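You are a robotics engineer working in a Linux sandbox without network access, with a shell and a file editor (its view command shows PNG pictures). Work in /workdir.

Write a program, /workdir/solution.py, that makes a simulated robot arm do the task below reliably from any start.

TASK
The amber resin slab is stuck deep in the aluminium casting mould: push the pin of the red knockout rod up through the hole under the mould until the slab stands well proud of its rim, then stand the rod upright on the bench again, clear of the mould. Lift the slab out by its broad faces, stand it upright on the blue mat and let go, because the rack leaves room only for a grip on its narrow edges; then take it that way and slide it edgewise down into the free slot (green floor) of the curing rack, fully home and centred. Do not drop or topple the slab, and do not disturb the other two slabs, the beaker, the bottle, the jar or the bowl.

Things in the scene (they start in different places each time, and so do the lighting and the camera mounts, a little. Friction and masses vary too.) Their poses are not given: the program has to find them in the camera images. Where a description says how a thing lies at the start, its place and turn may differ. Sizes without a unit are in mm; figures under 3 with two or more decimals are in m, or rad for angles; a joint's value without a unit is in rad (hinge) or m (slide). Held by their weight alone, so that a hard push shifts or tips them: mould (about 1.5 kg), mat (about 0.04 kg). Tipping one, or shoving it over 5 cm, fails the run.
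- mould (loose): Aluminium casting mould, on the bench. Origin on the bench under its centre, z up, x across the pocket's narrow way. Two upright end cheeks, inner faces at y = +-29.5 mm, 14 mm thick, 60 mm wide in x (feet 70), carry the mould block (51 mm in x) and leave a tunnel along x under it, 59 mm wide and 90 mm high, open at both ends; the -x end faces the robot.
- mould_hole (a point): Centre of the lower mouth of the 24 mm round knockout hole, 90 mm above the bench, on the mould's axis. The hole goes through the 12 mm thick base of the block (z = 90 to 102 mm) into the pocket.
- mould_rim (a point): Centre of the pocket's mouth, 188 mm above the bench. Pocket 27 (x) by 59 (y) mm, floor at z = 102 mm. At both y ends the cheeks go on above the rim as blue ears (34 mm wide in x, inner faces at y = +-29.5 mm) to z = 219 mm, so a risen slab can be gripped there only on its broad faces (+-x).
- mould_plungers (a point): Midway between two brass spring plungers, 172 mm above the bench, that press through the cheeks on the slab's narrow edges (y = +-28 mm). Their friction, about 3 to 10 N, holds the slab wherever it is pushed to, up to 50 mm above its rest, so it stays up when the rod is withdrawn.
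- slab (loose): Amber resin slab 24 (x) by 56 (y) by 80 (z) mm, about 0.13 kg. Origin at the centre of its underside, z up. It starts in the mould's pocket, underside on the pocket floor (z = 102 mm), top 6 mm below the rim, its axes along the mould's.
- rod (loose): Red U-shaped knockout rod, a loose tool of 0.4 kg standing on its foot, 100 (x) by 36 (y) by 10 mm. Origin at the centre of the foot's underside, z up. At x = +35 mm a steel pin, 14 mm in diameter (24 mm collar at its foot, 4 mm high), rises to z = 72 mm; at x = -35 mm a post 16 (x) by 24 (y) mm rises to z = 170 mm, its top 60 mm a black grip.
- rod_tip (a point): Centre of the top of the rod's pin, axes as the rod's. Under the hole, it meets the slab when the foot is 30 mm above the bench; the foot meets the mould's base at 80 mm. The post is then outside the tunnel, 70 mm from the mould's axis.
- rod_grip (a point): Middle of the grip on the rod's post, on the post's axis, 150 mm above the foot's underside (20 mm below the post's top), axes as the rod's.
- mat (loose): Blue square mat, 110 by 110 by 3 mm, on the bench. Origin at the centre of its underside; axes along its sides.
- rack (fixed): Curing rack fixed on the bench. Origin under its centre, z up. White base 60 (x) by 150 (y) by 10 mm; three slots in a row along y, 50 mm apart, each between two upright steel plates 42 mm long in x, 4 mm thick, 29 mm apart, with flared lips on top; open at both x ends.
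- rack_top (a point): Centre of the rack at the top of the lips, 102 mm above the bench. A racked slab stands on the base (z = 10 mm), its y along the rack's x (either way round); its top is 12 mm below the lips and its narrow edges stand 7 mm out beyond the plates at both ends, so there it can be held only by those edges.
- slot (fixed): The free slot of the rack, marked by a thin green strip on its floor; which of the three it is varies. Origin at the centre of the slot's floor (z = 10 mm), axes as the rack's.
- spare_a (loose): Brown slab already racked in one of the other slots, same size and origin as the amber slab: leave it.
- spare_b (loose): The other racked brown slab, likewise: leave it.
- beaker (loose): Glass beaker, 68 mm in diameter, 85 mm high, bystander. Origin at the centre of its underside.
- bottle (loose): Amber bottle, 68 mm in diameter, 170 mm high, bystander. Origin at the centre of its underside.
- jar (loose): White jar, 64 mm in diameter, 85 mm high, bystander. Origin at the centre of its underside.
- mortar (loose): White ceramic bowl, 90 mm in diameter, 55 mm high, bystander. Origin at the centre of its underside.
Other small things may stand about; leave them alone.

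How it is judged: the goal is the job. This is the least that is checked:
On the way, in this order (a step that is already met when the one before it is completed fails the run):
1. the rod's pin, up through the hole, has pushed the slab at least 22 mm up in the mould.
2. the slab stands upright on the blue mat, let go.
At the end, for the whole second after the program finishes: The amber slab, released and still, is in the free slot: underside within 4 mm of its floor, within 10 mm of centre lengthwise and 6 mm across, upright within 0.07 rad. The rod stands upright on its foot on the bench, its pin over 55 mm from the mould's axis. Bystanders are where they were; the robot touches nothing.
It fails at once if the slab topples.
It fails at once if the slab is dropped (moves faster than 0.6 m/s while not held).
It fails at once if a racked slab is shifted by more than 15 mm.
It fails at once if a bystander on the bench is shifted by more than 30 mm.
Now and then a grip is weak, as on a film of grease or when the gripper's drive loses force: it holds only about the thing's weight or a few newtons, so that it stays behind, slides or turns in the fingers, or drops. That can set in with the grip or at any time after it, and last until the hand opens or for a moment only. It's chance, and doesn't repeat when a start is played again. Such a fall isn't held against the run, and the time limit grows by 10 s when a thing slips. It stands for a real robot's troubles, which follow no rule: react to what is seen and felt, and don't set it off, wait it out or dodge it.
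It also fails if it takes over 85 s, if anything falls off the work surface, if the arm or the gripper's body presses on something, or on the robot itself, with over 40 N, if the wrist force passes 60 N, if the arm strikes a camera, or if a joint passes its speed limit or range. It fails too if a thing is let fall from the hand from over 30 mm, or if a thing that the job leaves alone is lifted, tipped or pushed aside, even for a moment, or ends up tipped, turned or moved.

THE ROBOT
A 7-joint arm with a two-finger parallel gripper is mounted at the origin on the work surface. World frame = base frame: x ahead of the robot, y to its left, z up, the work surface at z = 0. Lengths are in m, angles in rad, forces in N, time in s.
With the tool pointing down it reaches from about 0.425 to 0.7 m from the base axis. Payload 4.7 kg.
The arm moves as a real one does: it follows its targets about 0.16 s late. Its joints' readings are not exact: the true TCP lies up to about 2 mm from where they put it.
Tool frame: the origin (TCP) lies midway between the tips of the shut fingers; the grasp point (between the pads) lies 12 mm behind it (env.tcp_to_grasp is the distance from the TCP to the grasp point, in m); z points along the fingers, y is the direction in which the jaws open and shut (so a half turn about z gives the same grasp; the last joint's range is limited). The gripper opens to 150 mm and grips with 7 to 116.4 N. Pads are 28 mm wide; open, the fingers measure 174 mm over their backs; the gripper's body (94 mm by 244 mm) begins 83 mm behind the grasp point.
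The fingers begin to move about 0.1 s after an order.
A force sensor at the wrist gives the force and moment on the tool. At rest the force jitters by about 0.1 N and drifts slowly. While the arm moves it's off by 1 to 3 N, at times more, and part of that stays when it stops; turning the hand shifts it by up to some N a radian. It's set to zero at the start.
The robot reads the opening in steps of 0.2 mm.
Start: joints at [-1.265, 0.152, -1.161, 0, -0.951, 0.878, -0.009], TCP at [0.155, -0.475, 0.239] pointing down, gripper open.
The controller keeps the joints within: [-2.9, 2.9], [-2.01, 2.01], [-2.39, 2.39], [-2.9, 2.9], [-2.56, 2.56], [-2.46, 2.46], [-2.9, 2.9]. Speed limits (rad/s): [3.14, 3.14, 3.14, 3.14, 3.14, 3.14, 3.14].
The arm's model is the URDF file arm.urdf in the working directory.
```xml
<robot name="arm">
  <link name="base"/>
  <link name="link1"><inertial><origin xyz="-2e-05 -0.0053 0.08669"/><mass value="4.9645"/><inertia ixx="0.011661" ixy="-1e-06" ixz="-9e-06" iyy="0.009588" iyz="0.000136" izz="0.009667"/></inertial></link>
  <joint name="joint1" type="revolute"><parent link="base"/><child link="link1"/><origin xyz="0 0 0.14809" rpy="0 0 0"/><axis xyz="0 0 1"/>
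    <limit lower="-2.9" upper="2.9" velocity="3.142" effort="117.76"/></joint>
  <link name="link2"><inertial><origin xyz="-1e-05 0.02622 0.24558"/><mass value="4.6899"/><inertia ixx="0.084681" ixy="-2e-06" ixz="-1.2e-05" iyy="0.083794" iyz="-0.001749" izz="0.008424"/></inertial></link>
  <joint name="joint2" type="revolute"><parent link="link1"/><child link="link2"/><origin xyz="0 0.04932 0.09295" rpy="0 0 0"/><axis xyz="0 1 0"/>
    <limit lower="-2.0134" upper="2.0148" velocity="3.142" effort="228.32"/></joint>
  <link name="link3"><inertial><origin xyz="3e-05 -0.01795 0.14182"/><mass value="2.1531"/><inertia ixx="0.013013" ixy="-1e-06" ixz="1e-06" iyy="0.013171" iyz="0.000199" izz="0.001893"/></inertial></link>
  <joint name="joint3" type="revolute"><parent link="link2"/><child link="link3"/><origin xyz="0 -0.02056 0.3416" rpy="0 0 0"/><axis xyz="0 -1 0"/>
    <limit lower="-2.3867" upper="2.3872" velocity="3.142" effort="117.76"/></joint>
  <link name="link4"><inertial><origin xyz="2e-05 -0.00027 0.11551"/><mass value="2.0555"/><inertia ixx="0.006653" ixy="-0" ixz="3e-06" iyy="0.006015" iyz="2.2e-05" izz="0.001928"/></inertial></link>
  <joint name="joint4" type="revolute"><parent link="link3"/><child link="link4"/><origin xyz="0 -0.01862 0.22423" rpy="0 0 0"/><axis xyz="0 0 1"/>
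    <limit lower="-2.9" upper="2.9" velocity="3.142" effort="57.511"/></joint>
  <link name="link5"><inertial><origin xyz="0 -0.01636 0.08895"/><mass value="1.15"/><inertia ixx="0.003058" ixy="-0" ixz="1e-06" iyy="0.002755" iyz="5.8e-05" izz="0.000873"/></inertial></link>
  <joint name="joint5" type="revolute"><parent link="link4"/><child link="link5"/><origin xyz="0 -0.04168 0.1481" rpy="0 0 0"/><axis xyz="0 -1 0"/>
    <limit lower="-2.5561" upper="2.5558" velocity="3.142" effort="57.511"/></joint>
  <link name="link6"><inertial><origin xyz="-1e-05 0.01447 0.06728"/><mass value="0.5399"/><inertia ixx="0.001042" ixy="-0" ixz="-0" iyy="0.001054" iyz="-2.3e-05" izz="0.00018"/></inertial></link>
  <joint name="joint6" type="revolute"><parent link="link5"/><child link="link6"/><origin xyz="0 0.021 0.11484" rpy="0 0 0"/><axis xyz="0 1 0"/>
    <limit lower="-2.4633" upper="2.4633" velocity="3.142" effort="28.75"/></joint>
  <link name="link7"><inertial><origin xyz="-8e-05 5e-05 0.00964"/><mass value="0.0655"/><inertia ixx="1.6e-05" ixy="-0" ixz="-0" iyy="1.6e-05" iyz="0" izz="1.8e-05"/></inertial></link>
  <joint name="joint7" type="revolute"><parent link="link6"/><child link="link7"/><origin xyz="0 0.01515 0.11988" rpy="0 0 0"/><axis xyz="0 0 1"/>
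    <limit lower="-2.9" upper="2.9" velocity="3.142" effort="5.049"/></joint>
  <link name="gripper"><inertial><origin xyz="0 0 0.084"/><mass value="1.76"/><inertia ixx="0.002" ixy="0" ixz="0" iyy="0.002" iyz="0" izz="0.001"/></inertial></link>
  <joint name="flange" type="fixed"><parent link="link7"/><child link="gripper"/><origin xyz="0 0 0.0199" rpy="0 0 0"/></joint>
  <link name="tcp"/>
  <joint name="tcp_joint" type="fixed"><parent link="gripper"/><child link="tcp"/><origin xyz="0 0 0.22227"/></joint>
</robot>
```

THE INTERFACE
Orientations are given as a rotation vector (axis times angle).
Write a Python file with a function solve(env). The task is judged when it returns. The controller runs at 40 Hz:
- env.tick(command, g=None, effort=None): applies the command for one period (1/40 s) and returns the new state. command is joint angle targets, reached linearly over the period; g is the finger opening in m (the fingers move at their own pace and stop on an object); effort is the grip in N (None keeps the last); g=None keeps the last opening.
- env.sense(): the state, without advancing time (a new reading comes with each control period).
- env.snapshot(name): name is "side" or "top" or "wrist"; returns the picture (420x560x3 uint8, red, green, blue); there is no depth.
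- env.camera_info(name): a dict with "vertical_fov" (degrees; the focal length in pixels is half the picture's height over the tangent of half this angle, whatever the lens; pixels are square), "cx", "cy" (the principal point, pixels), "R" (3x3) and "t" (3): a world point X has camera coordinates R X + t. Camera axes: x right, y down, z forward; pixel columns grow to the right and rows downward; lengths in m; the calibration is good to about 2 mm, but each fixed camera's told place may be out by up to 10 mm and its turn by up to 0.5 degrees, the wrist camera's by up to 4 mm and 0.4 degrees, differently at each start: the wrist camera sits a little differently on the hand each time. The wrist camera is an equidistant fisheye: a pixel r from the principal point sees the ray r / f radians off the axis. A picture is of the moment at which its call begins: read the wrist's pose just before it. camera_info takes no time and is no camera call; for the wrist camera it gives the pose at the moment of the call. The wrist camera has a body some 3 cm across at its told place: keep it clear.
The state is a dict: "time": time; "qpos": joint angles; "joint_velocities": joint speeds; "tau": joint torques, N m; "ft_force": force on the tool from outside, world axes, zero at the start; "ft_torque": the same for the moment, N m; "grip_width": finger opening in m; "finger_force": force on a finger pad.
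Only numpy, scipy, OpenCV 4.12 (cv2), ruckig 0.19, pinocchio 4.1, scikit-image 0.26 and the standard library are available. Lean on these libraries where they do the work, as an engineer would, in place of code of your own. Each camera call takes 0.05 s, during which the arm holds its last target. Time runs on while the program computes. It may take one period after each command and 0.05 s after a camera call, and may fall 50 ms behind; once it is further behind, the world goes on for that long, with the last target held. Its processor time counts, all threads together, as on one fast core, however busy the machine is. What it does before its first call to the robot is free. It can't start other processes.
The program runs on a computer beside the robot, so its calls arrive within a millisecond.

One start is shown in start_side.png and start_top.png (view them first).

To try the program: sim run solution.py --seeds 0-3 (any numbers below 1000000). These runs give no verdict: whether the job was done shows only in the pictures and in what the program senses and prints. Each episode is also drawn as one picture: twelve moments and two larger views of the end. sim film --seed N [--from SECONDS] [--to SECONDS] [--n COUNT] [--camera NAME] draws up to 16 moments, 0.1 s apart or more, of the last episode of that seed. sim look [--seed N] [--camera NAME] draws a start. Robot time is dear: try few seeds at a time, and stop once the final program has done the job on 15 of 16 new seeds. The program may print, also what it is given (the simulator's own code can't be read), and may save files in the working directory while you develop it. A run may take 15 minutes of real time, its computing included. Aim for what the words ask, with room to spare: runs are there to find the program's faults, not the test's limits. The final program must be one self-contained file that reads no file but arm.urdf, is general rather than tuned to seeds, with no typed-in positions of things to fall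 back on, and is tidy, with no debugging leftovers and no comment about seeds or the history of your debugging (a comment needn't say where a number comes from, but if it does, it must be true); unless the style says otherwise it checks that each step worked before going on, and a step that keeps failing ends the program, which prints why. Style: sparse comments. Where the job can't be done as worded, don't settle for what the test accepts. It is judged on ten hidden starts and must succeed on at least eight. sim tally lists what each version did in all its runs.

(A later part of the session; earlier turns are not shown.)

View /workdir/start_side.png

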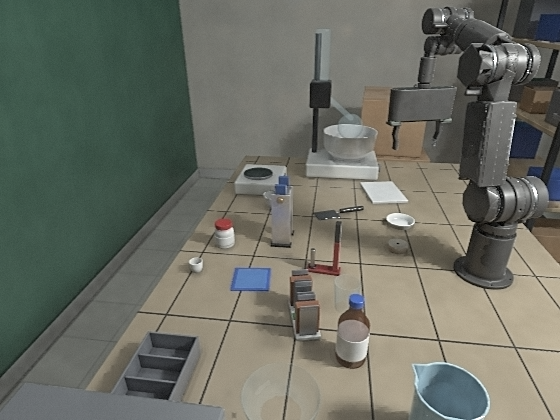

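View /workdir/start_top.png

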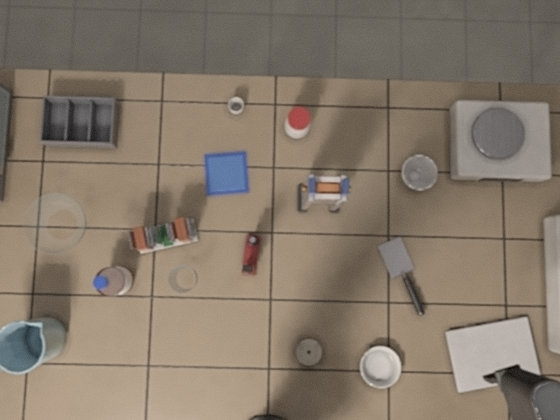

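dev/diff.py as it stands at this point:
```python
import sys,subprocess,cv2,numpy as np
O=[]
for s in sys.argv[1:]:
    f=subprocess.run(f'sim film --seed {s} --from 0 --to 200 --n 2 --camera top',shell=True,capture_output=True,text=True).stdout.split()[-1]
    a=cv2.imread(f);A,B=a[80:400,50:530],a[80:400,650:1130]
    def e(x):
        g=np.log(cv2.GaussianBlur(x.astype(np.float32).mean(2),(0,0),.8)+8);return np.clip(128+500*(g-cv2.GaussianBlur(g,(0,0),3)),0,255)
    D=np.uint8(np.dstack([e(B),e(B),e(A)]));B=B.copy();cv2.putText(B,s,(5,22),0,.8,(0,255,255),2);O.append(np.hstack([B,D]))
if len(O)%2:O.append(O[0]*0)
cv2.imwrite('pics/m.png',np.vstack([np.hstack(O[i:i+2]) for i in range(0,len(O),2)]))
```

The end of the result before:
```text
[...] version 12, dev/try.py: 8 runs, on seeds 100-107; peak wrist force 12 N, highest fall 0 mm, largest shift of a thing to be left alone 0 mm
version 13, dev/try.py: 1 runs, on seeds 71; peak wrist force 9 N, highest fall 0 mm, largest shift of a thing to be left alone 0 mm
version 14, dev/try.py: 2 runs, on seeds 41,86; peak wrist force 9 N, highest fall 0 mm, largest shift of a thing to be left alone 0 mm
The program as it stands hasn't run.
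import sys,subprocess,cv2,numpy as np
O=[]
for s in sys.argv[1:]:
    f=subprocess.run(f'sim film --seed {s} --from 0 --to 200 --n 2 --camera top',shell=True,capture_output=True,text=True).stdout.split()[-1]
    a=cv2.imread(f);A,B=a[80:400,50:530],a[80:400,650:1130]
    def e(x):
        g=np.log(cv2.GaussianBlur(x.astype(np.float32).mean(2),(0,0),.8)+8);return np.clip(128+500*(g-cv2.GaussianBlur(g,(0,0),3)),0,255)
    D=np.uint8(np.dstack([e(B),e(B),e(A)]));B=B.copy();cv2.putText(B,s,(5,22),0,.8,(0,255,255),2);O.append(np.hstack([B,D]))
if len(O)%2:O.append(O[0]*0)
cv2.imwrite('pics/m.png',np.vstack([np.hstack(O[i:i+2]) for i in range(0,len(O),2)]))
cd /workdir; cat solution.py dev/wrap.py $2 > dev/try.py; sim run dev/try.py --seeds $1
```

```bash
cd /workdir && sed -n 335,752p solution.py; awk 'length>108{print FILENAME": "FNR": "$0}' solution.py
```

```text
        y = shift + end * (SLAB_WIDE / 2 + pixels * pixel)
        return view.sample(picture, apply(mould, np.stack([x, y, z], -1))).mean(-1)

    # The ears mirror the slab, but dimly: its true ends are where the red falls off most.
    ends = [np.maximum(beyond(red, end, -1) - beyond(red, end, 1), 0) * beyond(amber, end, -2)
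            for end in (-1, 1)]
    score = np.sqrt(ends[0] * ends[1]).max(1)
    return rises[score.argmax()] if score.max() > 4 else None


def rough_places(top):
    """Frames of the things in the top picture, and which slot is free."""
    colours, yaws = top.colours(), np.arange(-1.5, 1.55, 0.15)

    def blank(colour, T, border):
        cv2.fillConvexPoly(colours[colour], cv2.convexHull(np.int32(top.project(apply(T, border)))), 0)

    racks = {}
    for free in (-1, 0, 1):
        template = [part for y in (-50, 0, 50) if y != 50 * free for part in (
            ("amber", 0.35, patch(0, y, 90, 56, 24)), ("amber", -0.25, ring(0, y, 90, 64, 32)))]
        # The plates mirror the green floor, so it shows at any height in the slot.
        template += [("green", 0.15, patch(0, 50 * free, z, 50, 20)) for z in (10, 45, 80)]
        racks[free] = top.match(colours, template, yaws)
    free = max(racks, key=lambda slot: racks[slot][1])
    blank("amber", racks[free][0], ring(0, 0, 90, 80, 160))
    found = {
        "rack": racks[free],
        "mat": top.match(colours, [("blue", 1, patch(0, 0, 3, 125, 125)),
                                   ("blue", -1, ring(0, 0, 3, 120, 120))], yaws[5:-5]),
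        "mould": top.match(colours, [("amber", 0.5, patch(0, 0, 182, 24, 56)),
                                     ("amber", -0.5, ring(0, 0, 182, 32, 64)),
                                     ("blue", 0.25, patch(0, 36.5, 219, 34, 14)),
                                     ("blue", 0.25, patch(0, -36.5, 219, 34, 14))], yaws),
        "rod": top.match(colours, [("red", 0.5, patch(0, 0, 10, 50, 36)),
                                   ("red", 0.7, ring(0, 0, 10, 92, 30)),
                                   ("red", -1, ring(0, 0, 10, 112, 48)),
                                   ("red", -0.4, patch(5, 24, 10, 30, 4)),
                                   ("red", -0.4, patch(5, -24, 10, 30, 4)),
                                   ("red", -0.3, patch(35, 0, 10, 14, 14))], yaws)}
    blank("blue", found["mould"][0], ring(0, 0, 205, 70, 120))
    found["bottle"] = top.match(colours, [("blue", 1, patch(0, 0, 170, 26, 26)),
                                          ("blue", -2, ring(0, 0, 170, 50, 50))], [0])
    for name, (_, score) in found.items():
        if score < 0.3:
            raise Failure(f"the {name} cannot be found in the top picture")
    return {name: T for name, (T, _) in found.items()}, free


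class BenchMap:
    """Distance from a point on the bench to the nearest thing that is not bare bench."""
    CELL = 0.0025
    CORNER = np.array([0.15, -0.6])

    def __init__(self, top, ignored):
        a, b = (cv2.GaussianBlur(c, (0, 0), 1.0) for c in top.chroma())
        grey = np.uint8(top.smooth.mean(2))
        dark = np.uint8(grey < 0.6 * cv2.medianBlur(grey, 31))
        occupied = cv2.morphologyEx(dark, cv2.MORPH_OPEN, np.ones((4, 4)))
        occupied |= np.hypot(a - np.median(a), b - np.median(b)) > 0.07
        # Glass only pales the bench's colour a little, and only in part.
        warmth = np.uint8(np.clip((a + b) * 500, 0, 255))
        pale = (cv2.medianBlur(warmth, 71).astype(int) - warmth > 11) & (
            cv2.dilate(occupied, np.ones((7, 7))) == 0)
        pale = cv2.morphologyEx(np.uint8(pale), cv2.MORPH_OPEN, np.ones((4, 4)))
        for contour in cv2.findContours(pale, cv2.RETR_EXTERNAL, cv2.CHAIN_APPROX_SIMPLE)[0]:
            centre, radius = cv2.minEnclosingCircle(contour)
            if 7 < radius < 22 and cv2.contourArea(contour) > 70:
                cv2.circle(occupied, np.int32(centre), int(radius) + 3, 1, -1)
        cells = np.stack(np.mgrid[:280, :480], -1) * self.CELL + self.CORNER
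        points = np.c_[cells.reshape(-1, 2), np.zeros(cells[..., 0].size)]
        taken = top.sample(np.float32(occupied), points) > 0.5
        for model, T in ignored:
            hits = ray_hits(model, local(T, top.eye), local(T, points[taken]), 0.014)
            taken[taken] = np.isinf(hits).all(1)
        self.distance = distance_transform_edt(~taken.reshape(cells.shape[:2]), self.CELL)
        self.shift = np.zeros(2)

    def room(self, points):
        index = (points[..., :2] - self.shift - self.CORNER) / self.CELL
        return map_coordinates(self.distance, np.moveaxis(index, -1, 0), order=1)


# ---------------------------------------------------------------- arm

def never():
    return False


class Arm:
    TOOL = np.diag([-1.0, 1.0, -1.0, 1.0])  # hand pose frame -> tool frame
    MAX_JOINT_SPEED = 2.5

    def __init__(self, env):
        self.env = env
        self.model = pin.buildModelFromUrdf("arm.urdf")
        self.data = self.model.createData()
        self.tcp = self.model.getFrameId("tcp")
        self.state = env.sense()
        self.forces = [np.array(self.state["ft_force"])]
        self.q = np.array(self.state["qpos"])
        self.pose = np.r_[pose_of(self.hand())[:4], 0]
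        self.opening, self.effort = self.state["grip_width"], SLAB_EFFORT
        self.camera_offset = np.zeros(3)

    def forward(self, q):
        pin.framesForwardKinematics(self.model, self.data, np.asarray(q))
        return self.data.oMf[self.tcp].homogeneous @ self.TOOL

    def hand(self):
        return self.forward(self.state["qpos"])

    def inverse(self, pose, q):
        goal = frame(*pose)
        for _ in range(30):
            T = self.forward(q)
            error = np.r_[goal[:3, 3] - T[:3, 3], pin.log3(goal[:3, :3] @ T[:3, :3].T)]
            if abs(error).max() < 1e-5:
                if (abs(q) < self.model.upperPositionLimit - 0.03).all():
                    return q
                break
            J = pin.computeFrameJacobian(self.model, self.data, q, self.tcp, pin.LOCAL_WORLD_ALIGNED)
            q = q + J.T @ np.linalg.solve(J @ J.T + 1e-7 * np.eye(6), error)
        raise Failure(f"the pose {np.round(pose, 3)} is out of reach")

    def tick(self):
        self.state = self.env.tick(self.q, self.opening, self.effort)
        self.forces.append(np.array(self.state["ft_force"]))

    def force(self, ticks=2):
        return np.mean(self.forces[-ticks:], axis=0)

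    def wait(self, seconds):
        for _ in range(round(seconds / DT)):
            self.tick()

    def follow(self, poses, stop=never):
        """Stream poses, slowed if a joint needs it; returns True if `stop` ended the motion."""
        joints = np.array(list(itertools.accumulate(poses, lambda q, p: self.inverse(p, q), initial=self.q)))
        stretch = max(1, abs(np.diff(joints, axis=0)).max() / DT / self.MAX_JOINT_SPEED)
        path = np.c_[joints, np.vstack([self.pose, poses])]
        for at in np.linspace(0, len(poses), int(len(poses) * stretch) + 1)[1:]:
            i = min(int(at), len(poses) - 1)
            self.q, self.pose = np.split(path[i] + (at - i) * (path[i + 1] - path[i]), [7])
            self.tick()
            if stop():
                return True
        return False

    def move(self, *goals, speed=0.55, accel=1.8, stop=never):
        """Minimum-jerk legs through the goals, overlapping a little at the corners."""
        legs, end, last = [], 0.0, 0.0
        for delta in np.diff([self.pose, *goals], axis=0):
            length = max(np.linalg.norm(delta[:3]), abs(delta[3]) * 0.2, abs(delta[4]) * 0.3)
            if length > 1e-5:
                duration = max(1.875 * length / speed, np.sqrt(5.8 * length / accel), 0.15)
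                start = end - 0.3 * min(duration, last)
                legs.append((start, duration, delta))
                end, last = start + duration, duration
        if not legs:
            return False
        times = np.arange(1, np.ceil(end / DT) + 1) * DT
        poses = self.pose
        for start, duration, delta in legs:
            u = np.clip((times - start) / duration, 0, 1)
            poses = poses + np.outer(u**3 * (10 - 15 * u + 6 * u * u), delta)
        return self.follow(poses, stop)

    def settle(self, tolerance=0.0008, timeout=1.2):
        """Wait for the hand to arrive: it lags, and the base joint coasts in its backlash."""
        goal = frame(*self.pose)[:3, 3]
        self.wait(0.2)
        for _ in range(round(timeout / DT)):
            if (np.linalg.norm(self.hand()[:3, 3] - goal) < tolerance
                    and abs(np.array(self.state["joint_velocities"])).max() < 0.02 + 2 * tolerance):
                break
            self.tick()

    def feel(self, z, speed, limit, zero, stop=never):
        """Move straight up or down to z; returns True if a force over `limit` or `stop` ended it."""
        sign = np.sign(z - self.pose[2])

        def resisted(share=1.0):
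            return sign * (zero[2] - self.force()[2]) > share * limit

        # A force that is gone once the hand stands still was only a jolt: carry on.
        for _ in range(TRIES):
            steps = int(abs(z - self.pose[2]) / speed / DT) + 1
            ramp_ticks = int(speed / 0.3 / DT) + 1
            progress = np.cumsum(np.convolve(np.ones(steps), np.ones(ramp_ticks)))
            poses = self.pose + np.outer(progress / progress[-1], at_height(self.pose, z) - self.pose)
            if not self.follow(poses, lambda: resisted() or stop()):
                return False
            self.halt()
            if stop() or resisted(0.6):
                break
        return True

    def halt(self):
        """Draw the target back to the height that the lagging hand has reached."""
        self.follow([at_height(self.pose, self.hand()[2, 3])])
        self.wait(0.2)

    def fingers(self, opening, effort=SLAB_EFFORT):
        self.opening, self.effort = opening, effort
        self.wait(0.2)
        widths = []
        while len(widths) < 4 or (np.ptp(widths[-4:]) > 0.0003 and len(widths) < 100):
            self.tick()
            widths.append(self.state["grip_width"])

    def grip(self, width, effort):
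        """Aim only a little inside the thing, so that the fingers do not shut if it slips out."""
        self.fingers(width - 0.008, effort)

    def release(self, width, opening):
        if self.state["grip_width"] < width - 0.003:
            # Emptied fingers may rest on top of the thing and would drag it as they open.
            self.rise(0.008)
            self.wait(0.15)
        self.fingers(opening)

    def rise(self, height):
        z = min(self.pose[2] + height, reach_height(self.pose))
        self.move(at_height(self.pose, max(z, self.pose[2])), accel=0.4)

    def holds(self, width):
        return abs(self.state["grip_width"] - width) < 0.003

    def holds_firmly(self, width):
        return self.holds(width) and self.state["finger_force"] > 0.5 * self.effort

    def look(self, blockers=()):
        self.state = self.env.sense()
        return View(self.env, "wrist", self.hand()[:3, :3] @ self.camera_offset, blockers)


# ---------------------------------------------------------------- the job

class Job:
    def __init__(self, env):
        self.arm = Arm(env)
        top = View(env, "top")
        self.at, self.free = rough_places(top)
        self.models = {"mould": MOULD, "rod": ROD, "mat": MAT, "bottle": BOTTLE,
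                       "rack": rack_model(self.free)}
        self.bench = BenchMap(top, [(self.models[n], self.at[n]) for n in ("mould", "rod", "mat")])
        self.slot = self.rod_home = self.rod_place = None
        self.rod_in_hand = None  # the rod's frame in the hand's
        self.unloaded = self.loaded = None  # wrist force without and with the rod
        self.slab = None  # its frame, when it is known and not in the hand
        self.slab_in_mould = True

    def run(self):
        self.survey()
        self.raise_slab()
        self.attempt("stand the slab on the mat", self.slab_to_mat)
        self.attempt("rack the slab", self.slab_to_rack)

    def raise_slab(self):
        self.attempt("knock the slab up", self.knock_out)
        self.attempt("stand the rod on the bench", self.park_rod)

    def attempt(self, what, step):
        for _ in range(TRIES):
            try:
                return step()
            except Retry as trouble:
                print(f"{self.arm.state['time']:.1f} s, trying to {what}: {trouble}")
        raise Failure(f"could not {what} in {TRIES} tries")

    # ---- getting about and looking

    def obstacles(self, **moved):
        at = {**self.at, **moved}
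        return np.vstack([columns(self.models[name], at[name])
                          for name in ("mould", "rod", "rack", "bottle")])

    def safe_height(self, poses, hang=0.0):
        obstacles, opening = self.obstacles(), max(self.arm.opening, SLAB_WIDE)
        if self.slab is not None:
            obstacles = np.vstack([obstacles, columns(SLAB, self.slab)])
        for z in np.arange(BYSTANDERS + 0.025 + hang, 0.315, 0.005):
            if hand_clearance([at_height(p, z) for p in poses], obstacles, opening, hang) > 0.018:
                break
        return z

    def travel(self, goal, hang=0.0, **options):
        """Go up, over and down to the goal."""
        start = self.arm.pose
        z = self.safe_height(between([start, goal], 25), hang)

        def climb(pose):
            straight_up = at_height(pose, np.clip(reach_height(pose), pose[2], z))
            return [straight_up, within_reach(at_height(pose, z))] if pose[2] < z else []

        return self.arm.move(*climb(start), *climb(goal)[::-1], goal, **options)

    def go_over(self, T, yaw, z):
        """Bring the wrist camera over a frame's origin."""
        pose = np.r_[apply(frame(*T[:2, 3], z, yaw), (-CAMERA_AHEAD, 0, 0)), yaw, 0]
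        self.travel(within_reach(at_height(pose, max(z, self.safe_height([pose])))))
        self.arm.settle(0.01)

    def look_for(self, name):
        return self.arm.look([] if name == "mould" else [(MOULD, self.at["mould"])])

    def measure(self, name, z, turn=0.0, offset=np.eye(4)):
        for lift in (0, 0.02):
            self.go_over(self.at[name] @ offset, pose_of(self.at[name])[3] + turn, z + lift)
            T, share = self.look_for(name).locate(self.models[name], self.at[name], 0.03 + lift)
            if share > 0.5:
                self.at[name] = level(T)
                return
        raise Failure(f"the {name} cannot be made out where it should be standing")

    def side_turn(self):
        """The quarter turn that views the mould from its side nearer to the robot."""
        return np.copysign(QUARTER, self.at["mould"][:2, 1] @ self.at["mould"][:2, 3])

    def survey(self):
        rough = dict(self.at)
        self.arm.opening = 0.06
        # The mould seen at two hand yaws shows how far the camera is from its told place.
        sightings = []
        for turn in (self.side_turn(), 0.0):
            self.measure("mould", 0.25, turn)
            sightings.append((self.at["mould"][:2, 3], self.arm.hand()[:2, :2]))
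        (p, A), (q, B) = sightings
        offset = np.linalg.solve(A - B, q - p)
        if np.linalg.norm(offset) > 0.012:
            raise Failure("the two views of the mould disagree")
        self.arm.camera_offset = np.r_[offset, 0]
        self.at["mould"] = frame(*(B @ offset)) @ self.at["mould"]

        def error(name):
            return (self.at[name] - rough[name])[:2, 3]

        for name in ("rack", "mat", "rod", "bottle"):
            self.at[name] = frame(*error("mould")) @ rough[name]
        self.measure("mat", 0.25)
        self.measure_rack()
        self.bench.shift = error("mat")
        self.at["bottle"] = frame(*error("rack")) @ rough["bottle"]
        self.rod_home = self.at["rod"]
        self.rod_place = self.parking_place()

    def measure_rack(self):
        self.measure("rack", 0.2, offset=frame(y=0.035 * self.free))
        self.slot = self.at["rack"] @ frame(0, 0.05 * self.free, SLOT_FLOOR, QUARTER)

    def see_mould(self):
        """Update the mould's place from above; returns the slab's rise, or None if it is not there."""
        view = self.look_for("mould")
        mould, share = view.locate(MOULD, self.at["mould"], 0.012, (-0.05, 0, 0.05),
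                                   sigma=(0.01, 0.01, 0.004, 0.1))
        if share < 0.4:
            raise Failure("the mould is no longer where it was")
        self.at["mould"] = level(mould)
        rise = slab_rise(view, mould)
        self.slab = None if rise is None else level(mould, POCKET_FLOOR + rise)
        return rise

    # ---- the rod

    def rod_now(self):
        return self.arm.hand() @ self.rod_in_hand

    def hand_for_rod(self, rod):
        return pose_of(rod @ np.linalg.inv(self.rod_in_hand))

    def rod_at_mould(self, x, y=0.0, z=0.0, dip=0.0):
        """The rod's frame with the foot of its pin at (x, y, z) in the mould's frame."""
        return self.at["mould"] @ frame(x, y, z, 0, dip) @ frame(-PIN_X)

    def rod_room(self, frames):
        """Per rod frame, the gaps that its foot leaves to other things and to the mould."""
        foot = np.array([columns(ROD[:1], T) for T in frames])
        to_mould = (abs(local(self.at["mould"], foot)[..., :2]) - (0.035, 0.056)).max(-1)
        return self.bench.room(foot).min(1), to_mould.min(1)

    def tunnel_way(self):
        """Rod frames from the tunnel's mouth to under the hole."""
        mouth, end = (self.rod_at_mould(x, 0, ROD_LIFT) for x in (-0.05, 0))
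        if self.rod_room([mouth])[0][0] > 0.01:
            return [mouth, end]
        # Nose down, the heel passes over what lies before the tunnel.
        return [self.rod_at_mould(x, 0, ROD_LIFT + 0.002, 0.25) for x in (-0.068, -0.04)] + [end]

    def rod_route(self, start, goal):
        """Level frames round the mould: low over bare bench, else high over what lies there."""
        ends = [pose_of(level(T)) for T in (start, goal)]
        corners = [pose_of(self.rod_at_mould(x, y)) for x in (-0.07, -0.11) for y in (-0.09, 0.09)]
        beside = [pose_of(self.rod_at_mould(local(self.at["mould"], end[:3])[0] + PIN_X, y))
                  for end in ends for y in (-0.1, 0.1)]
        detours = [[]] + [[c] for c in corners] + [
            pair for c in corners for b in beside for pair in ([b, c], [c, b])]
        mould_gap = min(0.012, self.rod_room([level(start), level(goal)])[1].min() - 0.003)
        options = []
        for via in detours:
            path = np.array([ends[0], *via, ends[1]])
            steps = between(path)
            to_things, to_mould = self.rod_room([frame(*pose) for pose in steps])
            from_home = np.linalg.norm(steps[:, :2] - self.rod_home[:2, 3], axis=1)
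            crowded = (to_things < np.minimum(0.015, 0.4 * (from_home - 0.015))).any()
            length = np.linalg.norm(np.diff(path[:, :2], axis=0), axis=1).sum()
            if to_mould.min() > mould_gap:
                options.append((crowded, length + 0.05 * len(via), path))
                if not via and not crowded:
                    break
        if not options:
            raise Failure("there is no way round the mould for the rod")
        crowded, _, path = min(options, key=lambda option: option[:2])
        return [frame(*at_height(pose, LIPS + 0.013 if crowded else ROD_LIFT)) for pose in path]

    def take_rod(self):
        arm = self.arm
        arm.opening = 0.06
solution.py: 473:         joints = np.array(list(itertools.accumulate(poses, lambda q, p: self.inverse(p, q), initial=self.q)))
solution.py: 909:                 gap = min(max(hand_clearance(grip, obstacles, 0.08) for grip in slab_grips(spot, width, DEEP))
solution.py: 1062:             if self.lower_slab(SLAB_WIDE, self.best_grip(self.slot, SLAB_WIDE, depth), above) > depth + 0.004:
```

```bash
cd /workdir && python - <<'E'
s=open('solution.py').read()
def r(a,b):
    global s
    assert s.count(a)==1,a
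    s=s.replace(a,b)
r("""        joints = np.array(list(itertools.accumulate(poses, lambda q, p: self.inverse(p, q), initial=self.q)))
""","""        joints = [self.q]
        for pose in poses:
            joints.append(self.inverse(pose, joints[-1]))
""")
r("""                gap = min(max(hand_clearance(grip, obstacles, 0.08) for grip in slab_grips(spot, width, DEEP))
                          for width in (SLAB_THICK, SLAB_WIDE))
""","""                grips = [slab_grips(spot, width, DEEP) for width in (SLAB_THICK, SLAB_WIDE)]
                gap = min(max(hand_clearance(grip, obstacles, 0.08) for grip in equal) for equal in grips)
""")
r("""            if self.lower_slab(SLAB_WIDE, self.best_grip(self.slot, SLAB_WIDE, depth), above) > depth + 0.004:
""","""            short = self.lower_slab(SLAB_WIDE, self.best_grip(self.slot, SLAB_WIDE, depth), above)
            if short > depth + 0.004:
""")
open('solution.py','w').write(s)
E
python -m py_compile solution.py; rm -rf __pycache__; sim run solution.py --seeds 200-203
```

```text
seed 200: ran (48.11 s, 0.53 s of it while the program computed)
  peaks (forces smoothed over 0.04 s; joint_speed as a share of its limit): {'wrist_N': 8.33, 'joint_speed': 0.78}
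  printed:
    done: the slab is in the rack
seed 201: ran (51.29 s, 0.77 s of it while the program computed)
  peaks (forces smoothed over 0.04 s; joint_speed as a share of its limit): {'wrist_N': 7.77, 'joint_speed': 0.78}
  printed:
    done: the slab is in the rack
seed 202: ran (51.4 s, 0.7 s of it while the program computed)
  peaks (forces smoothed over 0.04 s; joint_speed as a share of its limit): {'wrist_N': 9.23, 'joint_speed': 0.78}
  printed:
    done: the slab is in the rack
seed 203: ran (58.13 s, 0.63 s of it while the program computed)
  peaks (forces smoothed over 0.04 s; joint_speed as a share of its limit): {'wrist_N': 8.89, 'joint_speed': 0.78}
  printed:
    33.5 s, trying to stand the slab on the mat: the slab slipped as it was lifted
    done: the slab is in the rack
seed 200 drawn, picture: /workdir/pics/film_33_200.png
seed 201 drawn, picture: /workdir/pics/film_33_201.png
seed 202 drawn, picture: /workdir/pics/film_33_202.png
seed 203 drawn, picture: /workdir/pics/film_33_203.png
4 run
```

View /workdir/pics/film_33_203.png

```bash
cd /workdir && python dev/diff.py 200 201 202 203
```

View /workdir/pics/m.png

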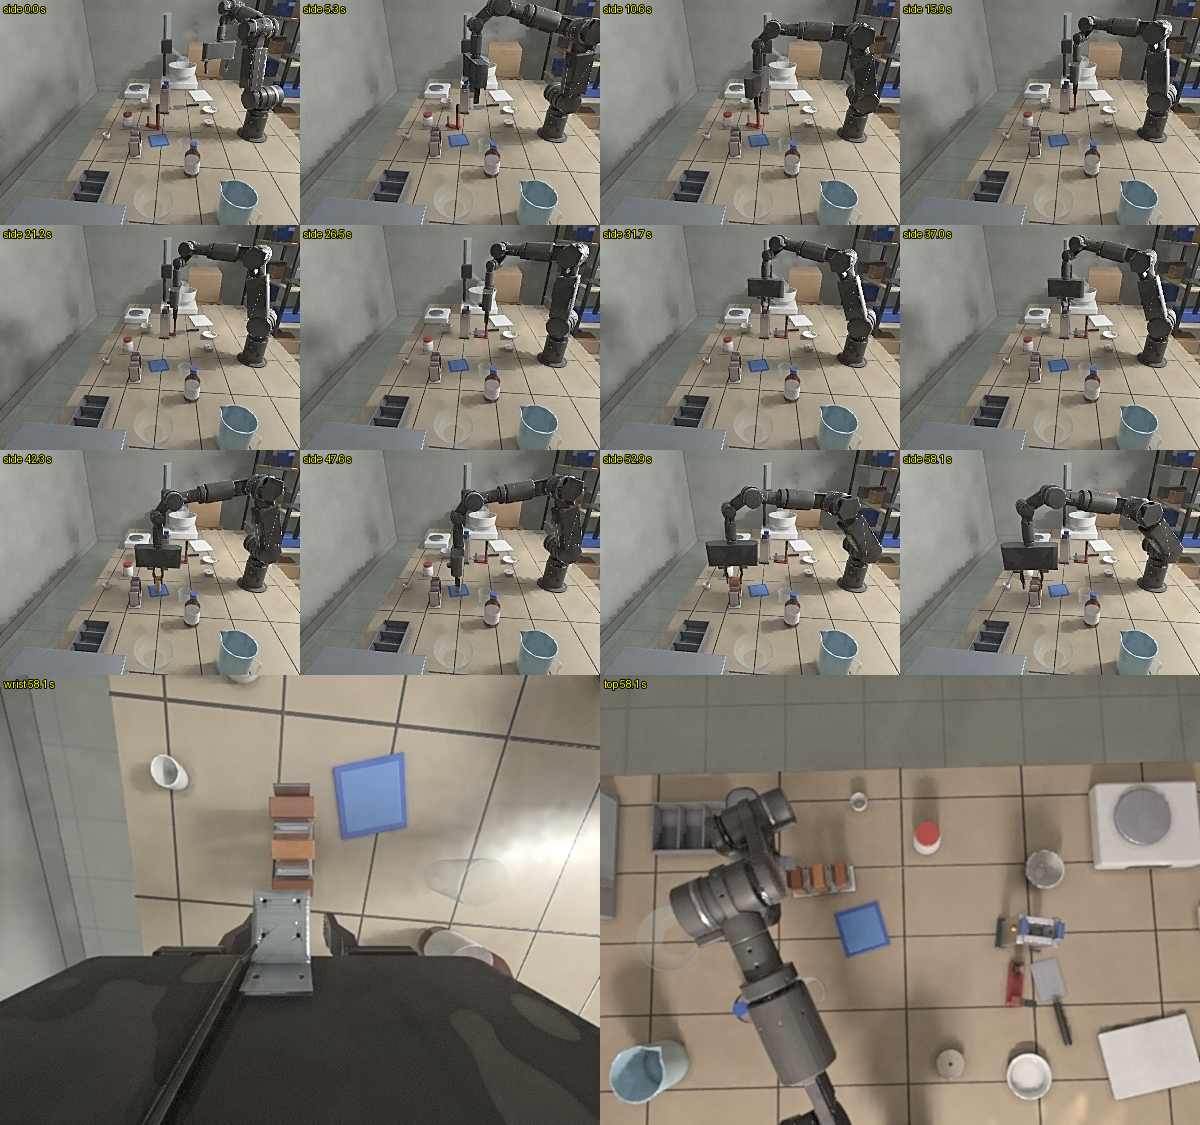

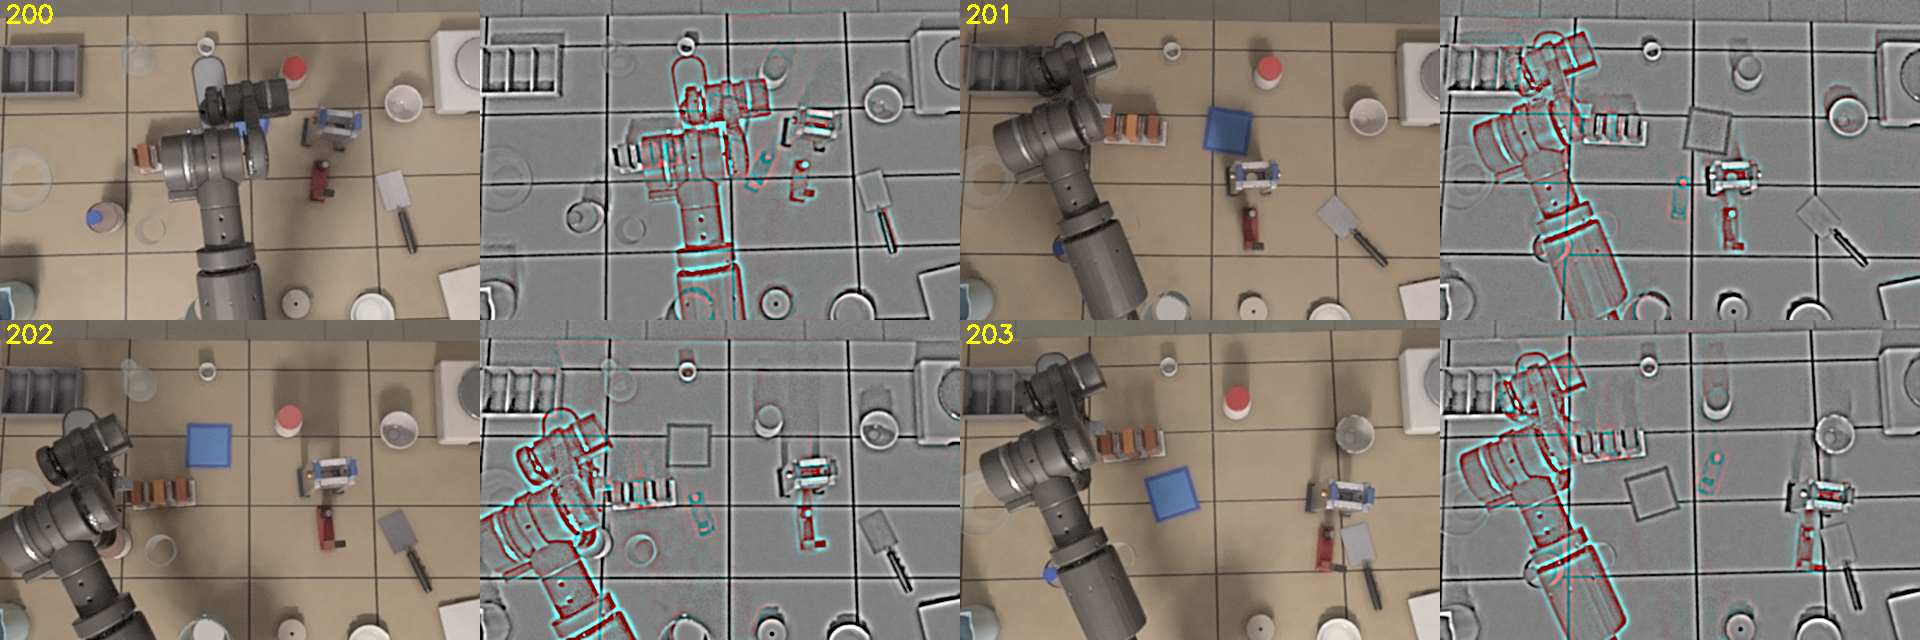

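```bash
cd /workdir && sim run solution.py --seeds 204-207 && python dev/diff.py 204 205 206 207; sim tally | tail -2
```

View /workdir/pics/m.png

```text
seed 204: ran (53.73 s, 0.57 s of it while the program computed)
  peaks (forces smoothed over 0.04 s; joint_speed as a share of its limit): {'wrist_N': 8.74, 'joint_speed': 0.78}
  printed:
    41.2 s, trying to rack the slab: the slab slipped as it was lifted
    done: the slab is in the rack
seed 205: ran (61.77 s, 0.82 s of it while the program computed)
  peaks (forces smoothed over 0.04 s; joint_speed as a share of its limit): {'wrist_N': 9.01, 'joint_speed': 0.78}
  printed:
    47.9 s, trying to rack the slab: the slab slipped as it was lifted
    done: the slab is in the rack
seed 206: ran (58.82 s, 0.69 s of it while the program computed)
  peaks (forces smoothed over 0.04 s; joint_speed as a share of its limit): {'wrist_N': 9.35, 'joint_speed': 0.8}
  printed:
    30.9 s, trying to stand the slab on the mat: the slab slipped as it was lifted
    done: the slab is in the rack
seed 207: ran (56.09 s, 1.14 s of it while the program computed)
  peaks (forces smoothed over 0.04 s; joint_speed as a share of its limit): {'wrist_N': 9.53, 'joint_speed': 0.78}
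  printed:
    done: the slab is in the rack
seed 204 drawn, picture: /workdir/pics/film_37_204.png
seed 205 drawn, picture: /workdir/pics/film_37_205.png
seed 206 drawn, picture: /workdir/pics/film_37_206.png
seed 207 drawn, picture: /workdir/pics/film_37_207.png
4 run
version 14, dev/try.py: 2 runs, on seeds 41,86; peak wrist force 9 N, highest fall 0 mm, largest shift of a thing to be left alone 0 mm
version 15, solution.py as it stands: 8 runs, on seeds 200-207; peak wrist force 10 N, highest fall 0 mm, largest shift of a thing to be left alone 0 mm
```

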